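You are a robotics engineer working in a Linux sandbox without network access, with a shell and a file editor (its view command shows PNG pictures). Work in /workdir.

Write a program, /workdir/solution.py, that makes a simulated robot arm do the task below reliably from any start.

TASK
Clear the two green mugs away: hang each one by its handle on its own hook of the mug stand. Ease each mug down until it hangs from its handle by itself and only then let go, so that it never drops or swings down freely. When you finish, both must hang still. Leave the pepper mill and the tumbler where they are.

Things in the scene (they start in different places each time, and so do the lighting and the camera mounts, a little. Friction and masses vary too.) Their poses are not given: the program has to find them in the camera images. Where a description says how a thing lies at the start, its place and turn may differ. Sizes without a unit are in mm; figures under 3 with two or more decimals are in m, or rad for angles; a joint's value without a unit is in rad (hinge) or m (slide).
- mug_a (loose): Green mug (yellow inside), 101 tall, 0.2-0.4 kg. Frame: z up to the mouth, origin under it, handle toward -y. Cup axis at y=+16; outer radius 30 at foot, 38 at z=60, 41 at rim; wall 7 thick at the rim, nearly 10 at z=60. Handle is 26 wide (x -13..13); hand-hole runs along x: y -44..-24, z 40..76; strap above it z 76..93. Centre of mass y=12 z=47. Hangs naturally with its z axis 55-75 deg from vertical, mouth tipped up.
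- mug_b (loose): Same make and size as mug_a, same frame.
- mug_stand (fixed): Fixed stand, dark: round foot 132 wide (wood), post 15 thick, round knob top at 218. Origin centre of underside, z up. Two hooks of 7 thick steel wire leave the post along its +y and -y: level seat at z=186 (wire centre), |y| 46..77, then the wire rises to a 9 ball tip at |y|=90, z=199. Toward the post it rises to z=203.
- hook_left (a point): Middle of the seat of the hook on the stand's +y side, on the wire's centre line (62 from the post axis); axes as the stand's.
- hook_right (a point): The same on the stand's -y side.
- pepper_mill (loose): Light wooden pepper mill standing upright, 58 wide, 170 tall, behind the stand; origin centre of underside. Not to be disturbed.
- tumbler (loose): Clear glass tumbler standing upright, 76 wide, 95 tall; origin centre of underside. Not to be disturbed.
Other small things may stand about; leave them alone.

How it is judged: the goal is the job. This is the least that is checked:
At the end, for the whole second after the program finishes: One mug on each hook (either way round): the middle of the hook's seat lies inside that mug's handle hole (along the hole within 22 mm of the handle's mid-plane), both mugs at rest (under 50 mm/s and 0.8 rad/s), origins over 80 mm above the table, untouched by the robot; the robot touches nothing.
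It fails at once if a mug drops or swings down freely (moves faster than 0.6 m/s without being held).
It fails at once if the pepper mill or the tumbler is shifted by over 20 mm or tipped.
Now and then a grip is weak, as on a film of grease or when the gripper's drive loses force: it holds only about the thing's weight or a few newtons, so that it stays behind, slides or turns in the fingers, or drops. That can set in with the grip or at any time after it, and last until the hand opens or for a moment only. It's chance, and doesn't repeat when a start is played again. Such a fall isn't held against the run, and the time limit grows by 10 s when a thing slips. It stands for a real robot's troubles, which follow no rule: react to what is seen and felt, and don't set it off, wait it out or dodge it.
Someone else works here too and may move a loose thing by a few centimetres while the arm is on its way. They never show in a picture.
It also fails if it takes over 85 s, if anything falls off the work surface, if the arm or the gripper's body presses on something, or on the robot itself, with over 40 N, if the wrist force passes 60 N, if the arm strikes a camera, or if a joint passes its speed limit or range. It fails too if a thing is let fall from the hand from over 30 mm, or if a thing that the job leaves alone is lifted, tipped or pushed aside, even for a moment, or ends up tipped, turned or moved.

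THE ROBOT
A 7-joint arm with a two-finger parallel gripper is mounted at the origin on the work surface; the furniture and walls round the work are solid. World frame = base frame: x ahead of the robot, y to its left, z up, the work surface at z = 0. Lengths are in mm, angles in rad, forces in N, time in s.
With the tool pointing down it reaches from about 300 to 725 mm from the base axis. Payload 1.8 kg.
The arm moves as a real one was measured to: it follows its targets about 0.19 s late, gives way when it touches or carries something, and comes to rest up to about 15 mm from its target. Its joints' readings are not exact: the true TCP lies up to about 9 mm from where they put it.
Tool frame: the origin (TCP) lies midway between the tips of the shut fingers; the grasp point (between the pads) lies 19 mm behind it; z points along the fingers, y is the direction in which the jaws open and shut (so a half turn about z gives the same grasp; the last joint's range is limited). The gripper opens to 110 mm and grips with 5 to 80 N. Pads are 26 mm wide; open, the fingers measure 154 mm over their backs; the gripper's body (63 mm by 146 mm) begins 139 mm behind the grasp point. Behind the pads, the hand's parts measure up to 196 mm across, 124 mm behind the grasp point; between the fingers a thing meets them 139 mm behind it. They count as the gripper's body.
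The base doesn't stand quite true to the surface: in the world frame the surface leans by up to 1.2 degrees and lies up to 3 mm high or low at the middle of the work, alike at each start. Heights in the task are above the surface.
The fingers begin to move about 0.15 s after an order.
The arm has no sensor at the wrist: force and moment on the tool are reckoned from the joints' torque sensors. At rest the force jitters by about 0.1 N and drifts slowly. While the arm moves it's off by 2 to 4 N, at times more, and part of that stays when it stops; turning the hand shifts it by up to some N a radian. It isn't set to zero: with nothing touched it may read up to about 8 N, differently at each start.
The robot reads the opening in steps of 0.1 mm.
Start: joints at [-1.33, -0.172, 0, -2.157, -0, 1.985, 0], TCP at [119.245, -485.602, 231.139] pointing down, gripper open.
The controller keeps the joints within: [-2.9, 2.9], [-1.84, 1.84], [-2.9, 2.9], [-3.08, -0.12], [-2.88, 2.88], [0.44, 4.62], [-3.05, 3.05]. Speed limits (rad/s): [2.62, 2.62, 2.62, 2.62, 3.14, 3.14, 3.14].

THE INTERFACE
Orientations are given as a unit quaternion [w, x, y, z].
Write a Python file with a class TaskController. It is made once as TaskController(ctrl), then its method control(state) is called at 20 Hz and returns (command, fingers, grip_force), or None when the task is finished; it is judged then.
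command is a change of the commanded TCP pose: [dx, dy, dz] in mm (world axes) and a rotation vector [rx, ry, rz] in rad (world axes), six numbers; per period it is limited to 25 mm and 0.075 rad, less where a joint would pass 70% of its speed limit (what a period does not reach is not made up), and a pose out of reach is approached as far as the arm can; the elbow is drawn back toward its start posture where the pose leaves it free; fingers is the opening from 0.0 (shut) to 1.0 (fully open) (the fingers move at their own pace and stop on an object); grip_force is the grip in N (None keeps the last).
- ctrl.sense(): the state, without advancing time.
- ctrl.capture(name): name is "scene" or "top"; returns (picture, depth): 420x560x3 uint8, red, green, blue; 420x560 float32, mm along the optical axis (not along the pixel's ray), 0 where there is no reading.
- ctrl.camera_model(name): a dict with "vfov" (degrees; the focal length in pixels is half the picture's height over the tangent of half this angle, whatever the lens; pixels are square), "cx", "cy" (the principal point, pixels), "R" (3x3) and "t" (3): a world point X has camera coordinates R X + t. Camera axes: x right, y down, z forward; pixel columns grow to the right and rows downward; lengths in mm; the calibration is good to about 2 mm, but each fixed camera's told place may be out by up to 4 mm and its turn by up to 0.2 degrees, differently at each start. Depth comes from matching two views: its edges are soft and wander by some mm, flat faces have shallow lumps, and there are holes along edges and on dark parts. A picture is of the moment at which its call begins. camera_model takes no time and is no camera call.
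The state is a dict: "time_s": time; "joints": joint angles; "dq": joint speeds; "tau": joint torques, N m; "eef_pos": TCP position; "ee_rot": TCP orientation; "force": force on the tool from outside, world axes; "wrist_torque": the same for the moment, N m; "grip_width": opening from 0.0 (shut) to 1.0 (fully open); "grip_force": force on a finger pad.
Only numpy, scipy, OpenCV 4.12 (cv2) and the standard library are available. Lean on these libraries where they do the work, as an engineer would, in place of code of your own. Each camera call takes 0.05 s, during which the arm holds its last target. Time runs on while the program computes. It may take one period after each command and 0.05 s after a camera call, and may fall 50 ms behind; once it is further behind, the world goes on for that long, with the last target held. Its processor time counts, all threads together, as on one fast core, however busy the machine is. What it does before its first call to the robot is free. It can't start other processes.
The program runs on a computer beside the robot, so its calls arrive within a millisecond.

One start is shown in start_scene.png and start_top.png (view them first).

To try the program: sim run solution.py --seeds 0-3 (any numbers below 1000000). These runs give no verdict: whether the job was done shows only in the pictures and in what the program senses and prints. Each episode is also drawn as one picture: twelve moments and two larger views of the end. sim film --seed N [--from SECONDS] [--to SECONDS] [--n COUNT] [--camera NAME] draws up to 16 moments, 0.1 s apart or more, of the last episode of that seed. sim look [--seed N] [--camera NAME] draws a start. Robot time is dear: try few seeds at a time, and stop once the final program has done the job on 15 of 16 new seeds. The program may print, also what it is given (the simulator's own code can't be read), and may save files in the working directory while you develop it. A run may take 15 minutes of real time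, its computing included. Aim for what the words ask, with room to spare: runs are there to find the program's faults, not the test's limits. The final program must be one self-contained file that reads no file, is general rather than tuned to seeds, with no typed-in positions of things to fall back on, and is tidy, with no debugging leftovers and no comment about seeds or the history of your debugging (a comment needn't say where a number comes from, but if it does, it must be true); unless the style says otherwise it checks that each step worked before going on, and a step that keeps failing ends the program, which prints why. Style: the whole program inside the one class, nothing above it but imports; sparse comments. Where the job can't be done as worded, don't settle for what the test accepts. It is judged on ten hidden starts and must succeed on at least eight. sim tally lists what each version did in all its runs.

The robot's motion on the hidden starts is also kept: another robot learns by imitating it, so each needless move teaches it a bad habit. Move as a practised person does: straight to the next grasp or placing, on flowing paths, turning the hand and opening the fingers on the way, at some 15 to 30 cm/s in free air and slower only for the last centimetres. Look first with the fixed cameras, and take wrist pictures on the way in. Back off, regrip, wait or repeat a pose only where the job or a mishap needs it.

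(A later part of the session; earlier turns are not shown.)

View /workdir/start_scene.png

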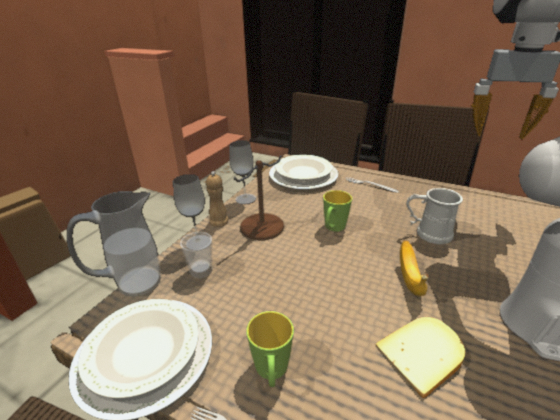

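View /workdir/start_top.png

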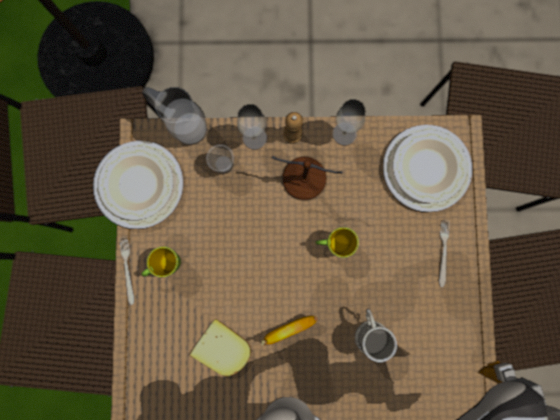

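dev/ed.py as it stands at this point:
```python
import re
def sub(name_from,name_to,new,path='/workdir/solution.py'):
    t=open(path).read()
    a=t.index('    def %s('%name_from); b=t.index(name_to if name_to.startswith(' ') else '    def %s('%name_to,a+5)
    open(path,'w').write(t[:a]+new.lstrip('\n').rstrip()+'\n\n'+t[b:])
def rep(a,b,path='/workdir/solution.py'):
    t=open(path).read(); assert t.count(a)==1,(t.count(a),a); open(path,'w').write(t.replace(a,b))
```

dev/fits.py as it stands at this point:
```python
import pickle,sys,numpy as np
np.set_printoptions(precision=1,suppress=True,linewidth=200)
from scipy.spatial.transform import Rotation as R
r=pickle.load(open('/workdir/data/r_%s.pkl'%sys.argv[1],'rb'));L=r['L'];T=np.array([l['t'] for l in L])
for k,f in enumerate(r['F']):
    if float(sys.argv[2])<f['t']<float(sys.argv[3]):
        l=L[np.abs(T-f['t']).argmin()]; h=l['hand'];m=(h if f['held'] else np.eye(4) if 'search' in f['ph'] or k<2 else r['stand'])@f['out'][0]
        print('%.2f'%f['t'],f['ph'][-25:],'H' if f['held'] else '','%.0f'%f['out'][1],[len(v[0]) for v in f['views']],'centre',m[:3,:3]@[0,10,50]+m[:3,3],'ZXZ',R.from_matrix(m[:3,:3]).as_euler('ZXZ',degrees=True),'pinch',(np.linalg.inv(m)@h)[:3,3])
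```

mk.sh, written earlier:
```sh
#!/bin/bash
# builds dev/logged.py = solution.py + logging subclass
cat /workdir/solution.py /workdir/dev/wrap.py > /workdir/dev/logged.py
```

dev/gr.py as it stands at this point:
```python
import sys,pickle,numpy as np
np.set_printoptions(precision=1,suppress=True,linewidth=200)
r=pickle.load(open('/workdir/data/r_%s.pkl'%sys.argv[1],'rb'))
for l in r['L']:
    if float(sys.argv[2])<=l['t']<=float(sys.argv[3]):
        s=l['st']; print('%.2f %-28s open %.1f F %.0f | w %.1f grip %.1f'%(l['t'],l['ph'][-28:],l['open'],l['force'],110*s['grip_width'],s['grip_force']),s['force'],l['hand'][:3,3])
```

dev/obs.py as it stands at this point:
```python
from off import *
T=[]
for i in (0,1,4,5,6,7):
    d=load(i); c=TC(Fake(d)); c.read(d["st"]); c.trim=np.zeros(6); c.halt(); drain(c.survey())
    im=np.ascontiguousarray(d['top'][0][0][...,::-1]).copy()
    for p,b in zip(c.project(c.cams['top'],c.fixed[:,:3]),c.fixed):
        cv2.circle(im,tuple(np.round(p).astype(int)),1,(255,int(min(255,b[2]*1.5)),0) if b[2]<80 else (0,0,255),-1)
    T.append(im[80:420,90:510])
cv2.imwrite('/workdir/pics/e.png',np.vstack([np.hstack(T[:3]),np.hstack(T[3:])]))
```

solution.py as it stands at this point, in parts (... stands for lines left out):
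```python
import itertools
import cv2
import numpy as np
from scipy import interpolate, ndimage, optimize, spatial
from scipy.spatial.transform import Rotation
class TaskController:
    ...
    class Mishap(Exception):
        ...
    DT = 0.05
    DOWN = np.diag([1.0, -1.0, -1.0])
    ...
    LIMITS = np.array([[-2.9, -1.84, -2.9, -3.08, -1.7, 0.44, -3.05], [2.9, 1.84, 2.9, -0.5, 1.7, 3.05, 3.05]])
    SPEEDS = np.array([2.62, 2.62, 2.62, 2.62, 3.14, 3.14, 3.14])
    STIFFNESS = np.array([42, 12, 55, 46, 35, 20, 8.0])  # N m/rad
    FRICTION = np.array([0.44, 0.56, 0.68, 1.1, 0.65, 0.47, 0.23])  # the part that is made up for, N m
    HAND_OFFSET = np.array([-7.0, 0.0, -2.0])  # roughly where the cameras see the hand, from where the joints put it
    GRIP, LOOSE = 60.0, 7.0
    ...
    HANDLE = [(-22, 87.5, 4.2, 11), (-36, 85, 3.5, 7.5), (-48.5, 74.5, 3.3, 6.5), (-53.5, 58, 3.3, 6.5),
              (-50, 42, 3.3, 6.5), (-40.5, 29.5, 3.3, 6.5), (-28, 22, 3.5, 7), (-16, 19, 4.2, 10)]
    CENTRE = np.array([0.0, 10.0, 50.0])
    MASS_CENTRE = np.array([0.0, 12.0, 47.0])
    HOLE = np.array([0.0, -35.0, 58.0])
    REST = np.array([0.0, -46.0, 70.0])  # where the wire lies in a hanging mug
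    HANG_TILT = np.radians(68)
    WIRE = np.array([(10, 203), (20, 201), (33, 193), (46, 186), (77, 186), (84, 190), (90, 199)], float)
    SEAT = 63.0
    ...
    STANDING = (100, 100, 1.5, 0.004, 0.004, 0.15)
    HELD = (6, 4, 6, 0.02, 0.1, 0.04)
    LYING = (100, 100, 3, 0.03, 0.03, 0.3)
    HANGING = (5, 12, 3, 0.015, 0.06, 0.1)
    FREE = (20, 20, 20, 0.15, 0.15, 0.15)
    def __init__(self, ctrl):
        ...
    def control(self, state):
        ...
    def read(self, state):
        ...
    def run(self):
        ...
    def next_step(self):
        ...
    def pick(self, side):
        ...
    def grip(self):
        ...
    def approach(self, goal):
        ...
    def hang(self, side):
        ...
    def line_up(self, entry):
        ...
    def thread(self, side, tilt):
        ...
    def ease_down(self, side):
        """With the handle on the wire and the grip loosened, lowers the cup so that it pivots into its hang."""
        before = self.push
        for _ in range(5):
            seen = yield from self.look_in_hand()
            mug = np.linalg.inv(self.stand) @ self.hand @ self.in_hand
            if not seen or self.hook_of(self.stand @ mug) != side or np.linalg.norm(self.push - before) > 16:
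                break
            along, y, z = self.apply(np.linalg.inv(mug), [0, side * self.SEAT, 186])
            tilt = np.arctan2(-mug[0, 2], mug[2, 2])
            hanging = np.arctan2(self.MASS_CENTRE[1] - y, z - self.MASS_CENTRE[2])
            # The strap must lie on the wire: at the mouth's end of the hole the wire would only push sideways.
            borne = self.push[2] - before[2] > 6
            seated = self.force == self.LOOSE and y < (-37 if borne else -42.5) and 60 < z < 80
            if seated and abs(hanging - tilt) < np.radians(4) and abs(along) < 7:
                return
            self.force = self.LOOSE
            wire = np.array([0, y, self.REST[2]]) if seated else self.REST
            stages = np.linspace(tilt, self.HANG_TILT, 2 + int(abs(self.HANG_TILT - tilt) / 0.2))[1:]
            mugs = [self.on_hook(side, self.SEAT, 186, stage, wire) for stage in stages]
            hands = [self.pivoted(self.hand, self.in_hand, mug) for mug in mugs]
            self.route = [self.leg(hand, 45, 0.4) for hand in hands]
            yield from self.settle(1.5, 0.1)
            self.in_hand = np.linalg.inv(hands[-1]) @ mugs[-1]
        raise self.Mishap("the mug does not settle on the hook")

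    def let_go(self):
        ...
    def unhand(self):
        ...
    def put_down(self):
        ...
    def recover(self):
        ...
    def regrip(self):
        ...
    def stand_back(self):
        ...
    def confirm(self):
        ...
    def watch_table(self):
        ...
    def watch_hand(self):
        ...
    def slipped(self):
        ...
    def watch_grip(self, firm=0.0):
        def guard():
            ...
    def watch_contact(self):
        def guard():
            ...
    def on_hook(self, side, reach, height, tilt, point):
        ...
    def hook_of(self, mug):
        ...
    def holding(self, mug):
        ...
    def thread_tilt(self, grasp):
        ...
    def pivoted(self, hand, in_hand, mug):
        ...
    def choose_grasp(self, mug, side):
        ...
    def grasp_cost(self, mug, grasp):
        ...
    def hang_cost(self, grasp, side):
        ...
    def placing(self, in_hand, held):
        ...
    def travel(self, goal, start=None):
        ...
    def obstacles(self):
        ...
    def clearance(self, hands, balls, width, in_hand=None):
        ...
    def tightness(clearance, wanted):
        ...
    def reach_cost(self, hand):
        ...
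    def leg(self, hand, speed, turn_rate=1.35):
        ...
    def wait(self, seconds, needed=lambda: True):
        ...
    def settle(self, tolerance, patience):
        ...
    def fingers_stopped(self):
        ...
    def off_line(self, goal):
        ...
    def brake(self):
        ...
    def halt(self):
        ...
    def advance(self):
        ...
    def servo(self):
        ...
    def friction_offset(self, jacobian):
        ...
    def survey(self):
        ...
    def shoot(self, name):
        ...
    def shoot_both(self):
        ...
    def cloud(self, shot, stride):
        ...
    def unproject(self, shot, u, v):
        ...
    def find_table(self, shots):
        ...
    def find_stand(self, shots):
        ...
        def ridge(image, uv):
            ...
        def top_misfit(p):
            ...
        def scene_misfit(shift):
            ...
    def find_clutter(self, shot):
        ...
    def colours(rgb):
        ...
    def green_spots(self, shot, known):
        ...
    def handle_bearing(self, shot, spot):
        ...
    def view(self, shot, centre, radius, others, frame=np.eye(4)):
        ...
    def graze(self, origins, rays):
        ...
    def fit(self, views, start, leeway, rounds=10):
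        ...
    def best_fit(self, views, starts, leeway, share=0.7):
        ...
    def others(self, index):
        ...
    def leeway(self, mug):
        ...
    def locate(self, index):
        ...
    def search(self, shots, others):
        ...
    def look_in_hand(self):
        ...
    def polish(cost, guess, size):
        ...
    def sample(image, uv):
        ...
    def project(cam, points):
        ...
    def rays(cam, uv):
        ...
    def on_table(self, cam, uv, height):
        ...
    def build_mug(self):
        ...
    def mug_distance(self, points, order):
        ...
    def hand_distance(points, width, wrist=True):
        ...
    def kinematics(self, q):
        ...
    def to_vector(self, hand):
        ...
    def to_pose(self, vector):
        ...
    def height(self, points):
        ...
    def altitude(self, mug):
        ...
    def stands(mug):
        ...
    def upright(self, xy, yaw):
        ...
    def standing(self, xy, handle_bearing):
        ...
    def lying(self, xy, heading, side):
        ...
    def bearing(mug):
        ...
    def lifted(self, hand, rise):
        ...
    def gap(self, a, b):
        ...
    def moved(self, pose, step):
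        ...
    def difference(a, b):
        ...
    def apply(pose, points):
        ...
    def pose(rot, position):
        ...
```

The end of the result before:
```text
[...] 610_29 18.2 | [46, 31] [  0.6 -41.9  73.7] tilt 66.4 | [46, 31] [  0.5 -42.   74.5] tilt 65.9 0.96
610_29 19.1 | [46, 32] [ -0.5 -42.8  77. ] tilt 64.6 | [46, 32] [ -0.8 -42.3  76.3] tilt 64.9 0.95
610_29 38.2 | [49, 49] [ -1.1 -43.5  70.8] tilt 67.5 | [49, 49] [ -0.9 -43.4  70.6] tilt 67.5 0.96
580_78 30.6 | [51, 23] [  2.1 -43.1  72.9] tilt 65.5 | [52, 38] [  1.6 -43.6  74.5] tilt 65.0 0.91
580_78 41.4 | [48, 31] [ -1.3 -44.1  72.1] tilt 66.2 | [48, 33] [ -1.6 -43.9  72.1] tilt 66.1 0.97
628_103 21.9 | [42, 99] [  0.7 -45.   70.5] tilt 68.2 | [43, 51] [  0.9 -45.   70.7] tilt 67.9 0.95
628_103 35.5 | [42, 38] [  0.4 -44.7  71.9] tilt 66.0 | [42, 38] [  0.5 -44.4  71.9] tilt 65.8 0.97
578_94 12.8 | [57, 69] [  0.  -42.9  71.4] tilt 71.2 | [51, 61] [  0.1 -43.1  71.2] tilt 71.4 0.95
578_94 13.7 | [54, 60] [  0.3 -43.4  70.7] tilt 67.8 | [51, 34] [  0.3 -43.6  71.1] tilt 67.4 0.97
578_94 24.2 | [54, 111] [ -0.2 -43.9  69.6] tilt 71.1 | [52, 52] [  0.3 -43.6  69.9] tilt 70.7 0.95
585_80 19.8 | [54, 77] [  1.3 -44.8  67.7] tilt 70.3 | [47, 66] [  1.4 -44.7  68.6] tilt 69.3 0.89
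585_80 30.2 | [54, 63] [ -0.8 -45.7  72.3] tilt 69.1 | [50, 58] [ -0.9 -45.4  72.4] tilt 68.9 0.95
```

```bash
cd /workdir/dev && cat > e13.py <<'E'
from ed import *
rep('''            seated = self.force == self.LOOSE and y < (-37 if borne else -42.5) and 60 < z < 80
''','''            touching = y < -41 and self.mug_distance(np.array([0, y, z]), 1) < 5
            seated = self.force == self.LOOSE and 60 < z < 80 and (touching or borne and y < -37)
''')
E
python3 e13.py; ./mk.sh; cd ..; sim run dev/logged.py --seeds 2; cd dev; cat > sp.py <<'E'
import pickle,sys,numpy as np,cv2
from scipy.spatial.transform import Rotation as R
L=pickle.load(open('/workdir/data/r_%s.pkl'%sys.argv[1],'rb'))['L']
t=np.array([l['t'] for l in L]);p=np.array([l['hand'][:3,3] for l in L]);v=np.linalg.norm(np.diff(p,axis=0),axis=1)/np.diff(t)
w=(R.from_matrix([l['hand'][:3,:3] for l in L[1:]])*R.from_matrix([l['hand'][:3,:3] for l in L[:-1]]).inv()).magnitude()/np.diff(t)
im=np.full((460,1500,3),255,np.uint8);X=lambda t:(t*1480/L[-1]['t']).astype(int)
for y in range(0,401,100): cv2.line(im,(0,420-y),(1500,420-y),(200,200,200))
for y,c in((v,(0,0,255)),(w*100,(0,150,0)),(p[1:,2],(255,0,0)),(np.array([110*l['st']['grip_width'] for l in L[1:]]),(0,0,0))): cv2.polylines(im,[np.c_[X(t[1:]),420-y].astype(np.int32)],False,c)
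last=''
for l in L:
    n=[k for k in l['ph'].split('/') if k in('pick','grip','line_up','thread','ease_down','let_go','confirm')]; n=n[-1] if n else last
    if n!=last: x=int(X(np.array(l['t']))); cv2.line(im,(x,0),(x,440),(150,150,150)); cv2.putText(im,n,(x+2,15),0,.4,0); cv2.putText(im,'%.1f'%l['t'],(x+2,445),0,.4,0)
    last=n
cv2.imwrite('/workdir/pics/e.png',im)
E
python3 sp.py 629_72 || ls -t ../data | head -3
```

View /workdir/pics/e.png

```text
seed 2: ran (25.32 s, 0.17 s of it while the program computed)
  peaks (forces smoothed over 0.04 s; joint_speed as a share of its limit): {'wrist_N': 5.1, 'joint_speed': 0.37}; upsets: ['mug_a was moved 19 mm at 2.0 s']
  printed:
      7.8 thread: pinch [-3.6  9.2 77.1] w 76.6
      10.9 release [  2.6 -46.3  71.6] tilt 69.0
      18.3 thread: pinch [-1.6 11.7 78.5] w 76.9
      21.4 release [ -1.1 -46.4  71.1] tilt 68.2
    Both mugs hang.
    log 629_72 t=24.0
      mug hook -1 tilt 65.4 seat in mug [  3.  -44.6  71.3]
      mug hook 1 tilt 66.4 seat in mug [ -0.8 -46.9  71.1]
seed 2 drawn, picture: /workdir/pics/film_27_2.png
1 run
```

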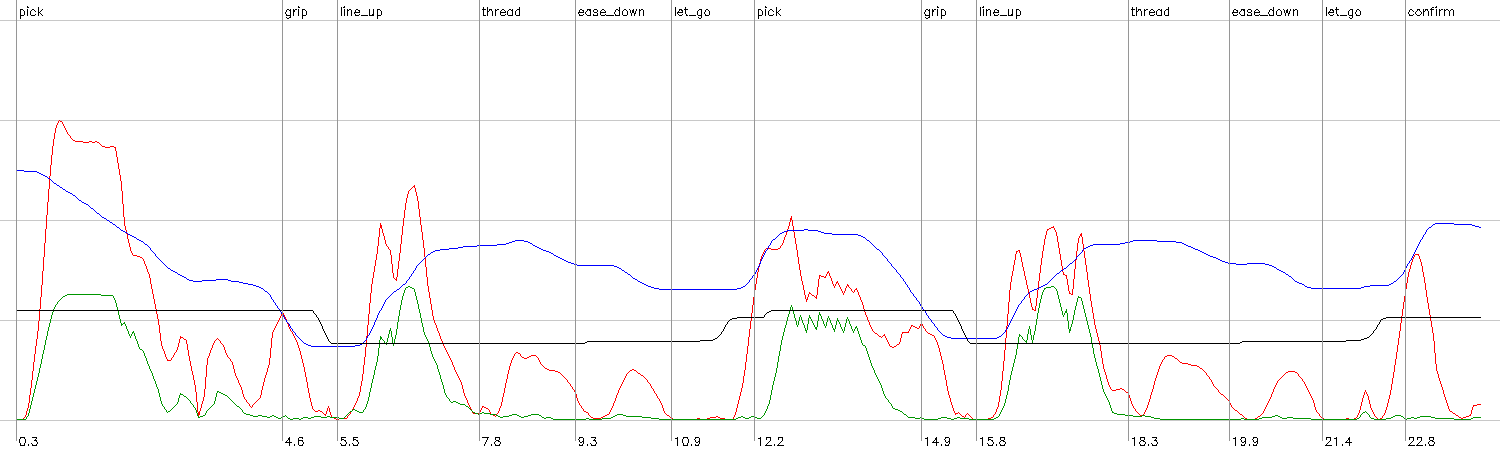

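```bash
cd /workdir/dev && python3 - <<'E'
import pickle,numpy as np
np.set_printoptions(precision=1,suppress=True,linewidth=200)
L=pickle.load(open('/workdir/data/r_629_72.pkl','rb'))['L']
for l in L:
    if 1.8<l['t']<5: print('%.2f'%l['t'],'hand',l['hand'][:3,3],'exp',l['exp'][:3],'aim',l['aim'][:3],np.degrees(l['aim'][3:]),'sent',l['sent'][:3,3])
E
python3 fits.py 629_72 0 5
```

```text
1.82 hand [ 362.4 -279.2  196.3] exp [ 360.8 -284.5  195.8] aim [ 444.9 -216.3  177.8] [-10.7  15.2  33.2] sent [ 401.4 -254.3  187.4]
1.87 hand [ 372.7 -270.6  194.2] exp [ 370.6 -276.6  193.7] aim [ 455.6 -207.6  175.5] [-11.   15.7  36.7] sent [ 411.3 -246.5  185.2]
1.97 hand [ 390.5 -255.7  190. ] exp [ 388.6 -262.   189.9] aim [ 460.7 -203.3  170.6] [-11.2  15.9  38.4] sent [ 422.3 -237.9  183. ]
2.02 hand [ 397.9 -249.5  188.2] exp [ 396.5 -255.5  188.2] aim [ 460.6 -203.2  163.1] [-11.2  15.9  38.4] sent [ 432.4 -229.8  180.1]
2.12 hand [ 411.  -239.1  184.8] exp [ 411.4 -243.4  184.9] aim [ 460.5 -203.1  155.6] [-11.2  15.9  38.4] sent [ 441.6 -222.1  176.6]
2.17 hand [ 417.5 -234.3  183.3] exp [ 418.2 -237.9  183.2] aim [ 460.4 -203.   148.1] [-11.2  15.9  38.4] sent [ 448.1 -216.5  172.2]
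2.27 hand [ 430.2 -224.6  179.9] exp [ 430.7 -227.7  179.5] aim [ 455.9 -206.6  146.6] [-11.1  15.7  36.8] sent [ 452.7 -212.6  167.5]
2.32 hand [ 436.4 -219.9  177.8] exp [ 436.3 -223.2  177.4] aim [ 451.3 -210.2  145.1] [-10.9  15.4  35.2] sent [ 456.3 -210.7  162.7]
2.42 hand [ 446.9 -211.5  172.3] exp [ 445.8 -215.4  172.5] aim [ 446.8 -213.8  143.6] [-10.8  15.1  33.6] sent [ 458.7 -210.5  157.4]
2.47 hand [ 451.3 -208.3  169. ] exp [ 449.6 -212.3  169.8] aim [ 442.2 -217.4  142.1] [-10.7  14.8  32. ] sent [ 457.5 -211.   151.6]
2.57 hand [ 456.6 -203.9  161.9] exp [ 454.8 -207.9  164. ] aim [ 437.6 -221.   140.6] [-10.5  14.6  30.4] sent [ 452.9 -213.2  148.4]
2.62 hand [ 456.8 -202.8  158.3] exp [ 456.3 -206.7  161. ] aim [ 433.1 -224.6  139.1] [-10.4  14.3  28.7] sent [ 450.  -216.   147.1]
2.72 hand [ 455.7 -203.3  152.4] exp [ 456.6 -206.2  155.1] aim [ 434.3 -225.1  138.4] [-10.4  14.3  28.8] sent [ 445.9 -218.8  145.8]
2.77 hand [ 455.4 -205.2  150.1] exp [ 455.8 -206.8  152.4] aim [ 441.4 -222.8  138.4] [-10.6  14.5  30.5] sent [ 441.6 -220.3  143.7]
2.87 hand [ 453.7 -210.9  146.3] exp [ 452.5 -209.4  147.6] aim [ 448.6 -220.6  138.4] [-10.7  14.8  32.2] sent [ 438.8 -220.3  142.3]
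2.92 hand [ 452.1 -214.3  144.4] exp [ 450.4 -211.   145.6] aim [ 455.7 -218.3  138.4] [-10.9  15.1  33.9] sent [ 438.4 -220.7  141.8]
3.02 hand [ 447.6 -219.9  141.2] exp [ 446.3 -214.7  142.6] aim [ 462.9 -216.   138.4] [-11.1  15.3  35.6] sent [ 441.  -220.6  141.1]
3.07 hand [ 445.5 -221.8  140. ] exp [ 444.6 -216.4  141.5] aim [ 470.  -213.7  138.4] [-11.2  15.6  37.2] sent [ 446.9 -221.7  140.2]
3.17 hand [ 443.  -223.5  138.8] exp [ 442.8 -219.1  139.9] aim [ 477.2 -211.4  138.4] [-11.4  15.9  38.9] sent [ 452.9 -221.5  139.6]
3.22 hand [ 443.1 -223.4  138.8] exp [ 442.9 -220.   139.4] aim [ 477.5 -211.3  138.4] [-11.4  15.9  39. ] sent [ 455.  -219.9  140.4]
3.32 hand [ 444.7 -221.6  139. ] exp [ 445.2 -220.7  138.7] aim [ 477.5 -211.3  138.4] [-11.4  15.9  39. ] sent [ 461.4 -218.4  140.1]
3.37 hand [ 447.2 -220.   139.4] exp [ 447.3 -220.5  138.5] aim [ 477.5 -211.3  138.4] [-11.4  15.9  39. ] sent [ 465.8 -217.1  139.7]
3.47 hand [ 454. -216.  140.] exp [ 453.2 -219.1  138.3] aim [ 477.5 -211.3  138.4] [-11.4  15.9  39. ] sent [ 469.6 -216.9  139.4]
3.52 hand [ 457.6 -214.   140.3] exp [ 456.6 -218.2  138.2] aim [ 477.5 -211.3  138.4] [-11.4  15.9  39. ] sent [ 472.8 -216.3  139.1]
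3.62 hand [ 464.3 -210.8  140.4] exp [ 463.6 -216.   138.2] aim [ 477.5 -211.3  138.4] [-11.4  15.9  39. ] sent [ 475.3 -216.1  139.2]
3.67 hand [ 467.4 -209.9  140.1] exp [ 466.8 -215.   138.3] aim [ 477.5 -211.3  138.4] [-11.4  15.9  39. ] sent [ 476.5 -215.4  139.5]
3.77 hand [ 473.  -209.   138.9] exp [ 472.1 -213.2  138.3] aim [ 477.4 -211.2  130.9] [-11.4  15.9  39. ] sent [ 476.7 -215.2  139.7]
3.82 hand [ 475.1 -209.   138.2] exp [ 474.2 -212.5  138.3] aim [ 477.3 -211.1  123.4] [-11.4  15.9  39. ] sent [ 476.7 -215.1  138.5]
3.92 hand [ 478.  -209.1  137. ] exp [ 476.9 -211.5  138.1] aim [ 477.2 -211.   115.9] [-11.4  15.9  39. ] sent [ 476.7 -215.3  136.4]
3.97 hand [ 478.9 -209.3  136.5] exp [ 477.7 -211.3  137.9] aim [ 477.1 -210.9  108.4] [-11.4  15.9  39. ] sent [ 477.3 -215.5  132.2]
4.07 hand [ 479.4 -209.6  135.3] exp [ 478.3 -211.   136.5] aim [ 477.  -210.8  100.9] [-11.4  15.9  39. ] sent [ 478.4 -215.8  126.5]
4.12 hand [ 479.1 -209.8  134.6] exp [ 478.3 -211.   135.4] aim [ 476.9 -210.6   93.4] [-11.4  15.9  39. ] sent [ 477.4 -215.6  120.3]
4.22 hand [ 478.2 -210.2  132.6] exp [ 478.1 -211.   131.8] aim [ 476.9 -210.5   85.9] [-11.4  15.9  39. ] sent [ 476.5 -215.3  112.6]
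4.27 hand [ 477.9 -210.4  130.8] exp [ 477.9 -211.   129.4] aim [ 476.8 -210.4   78.4] [-11.4  15.9  39. ] sent [ 476.3 -215.1  105.3]
4.37 hand [ 477.9 -210.9  125.2] exp [ 477.5 -211.   123.1] aim [ 476.7 -210.3   74.4] [-11.4  15.9  39. ] sent [ 475.7 -215.    97.7]
4.42 hand [ 478.1 -211.2  120.9] exp [ 477.4 -211.   119.3] aim [ 476.7 -210.3   74.4] [-11.4  15.9  39. ] sent [ 475.3 -214.8   91.9]
4.52 hand [ 477.  -211.3  111.1] exp [ 477.2 -210.9  110.7] aim [ 476.7 -210.3   74.4] [-11.4  15.9  39. ] sent [ 476.1 -214.7   86.5]
4.57 hand [ 476.3 -211.3  105.8] exp [ 477.1 -210.8  106.2] aim [ 476.7 -210.3   74.4] [-11.4  15.9  39. ] sent [ 476.4 -214.7   82.3]
4.62 hand [ 475.5 -211.1  100.7] exp [ 477.  -210.8  101.7] aim [ 476.7 -210.3   74.4] [-11.4  15.9  39. ] sent [ 476.8 -214.9   78.6]
4.67 hand [ 475.2 -210.9   96. ] exp [ 476.9 -210.7   97.1] aim [ 476.7 -210.3   74.4] [-11.4  15.9  39. ] sent [ 476.6 -214.9   75.6]
4.72 hand [ 475.4 -210.8   91.6] exp [ 476.9 -210.6   92.6] aim [ 476.7 -210.3   74.4] [-11.4  15.9  39. ] sent [ 476.1 -214.8   73.7]
4.77 hand [ 475.7 -210.8   87.4] exp [ 476.8 -210.6   88.3] aim [ 476.7 -210.3   74.4] [-11.4  15.9  39. ] sent [ 475.9 -214.7   72.7]
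4.82 hand [ 476.  -210.7   83.6] exp [ 476.8 -210.5   84.3] aim [ 476.7 -210.3   74.4] [-11.4  15.9  39. ] sent [ 475.9 -214.7   72.5]
4.87 hand [ 475.9 -210.7   80.2] exp [ 476.8 -210.5   80.9] aim [ 476.7 -210.3   74.4] [-11.4  15.9  39. ] sent [ 476.2 -214.7   72.6]
4.92 hand [ 475.7 -210.5   77.5] exp [ 476.7 -210.4   78.1] aim [ 476.7 -210.3   74.4] [-11.4  15.9  39. ] sent [ 476.5 -214.7   72.8]
4.97 hand [ 475.4 -210.6   75.5] exp [ 476.7 -210.4   76. ] aim [ 476.7 -210.3   74.4] [-11.4  15.9  39. ] sent [ 476.7 -214.5   72.8]
0.10   226 [110, 152] centre [ 464.1 -197.5   44.5] ZXZ [ 12.4   1.2 115.8] pinch [ -4.9 462.9 258.9]
0.10   268 [107, 189] centre [398.3 189.9  52.4] ZXZ [ 29.3   1.  130. ] pinch [ 31.1 741.1 254.7]
1.97 pick  213 [90, 152] centre [ 464.5 -197.9   44.2] ZXZ [ 12.9   1.4 115.7] pinch [  4.3 102.3 196.7]
2.27 pick  165 [33, 150] centre [ 481.2 -206.    44.5] ZXZ [ 14.5   1.2 114.3] pinch [ 20.1  60.2 185.5]
2.57 pick  132 [0, 140] centre [ 481.5 -206.5   44.1] ZXZ [ 16.5   1.3 111.8] pinch [ 19.9  26.9 167.6]
2.87 pick  123 [0, 131] centre [ 481.5 -206.4   44.2] ZXZ [ 18.2   1.3 110.3] pinch [ 15.9  33.7 152. ]
3.17 pick  128 [0, 136] centre [ 481.6 -206.6   44.1] ZXZ [ 18.3   1.3 110.3] pinch [ 12.8  50.  144.8]
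3.47 pick  124 [0, 132] centre [ 481.5 -206.5   44.2] ZXZ [ 18.    1.3 110.4] pinch [ 11.6  36.7 145.8]
3.77 pick  119 [0, 127] centre [ 481.3 -206.3   44.4] ZXZ [ 18.1   1.3 110.1] pinch [  4.9  17.5 144.5]
4.07 pick  119 [0, 127] centre [ 481.1 -206.4   44.3] ZXZ [ 16.3   1.2 111.3] pinch [  0.4  12.6 141.1]
4.37 pick  117 [0, 124] centre [ 481.  -206.2   44.5] ZXZ [ 16.1   1.2 111.6] pinch [ -0.3  14.6 130.8]
```

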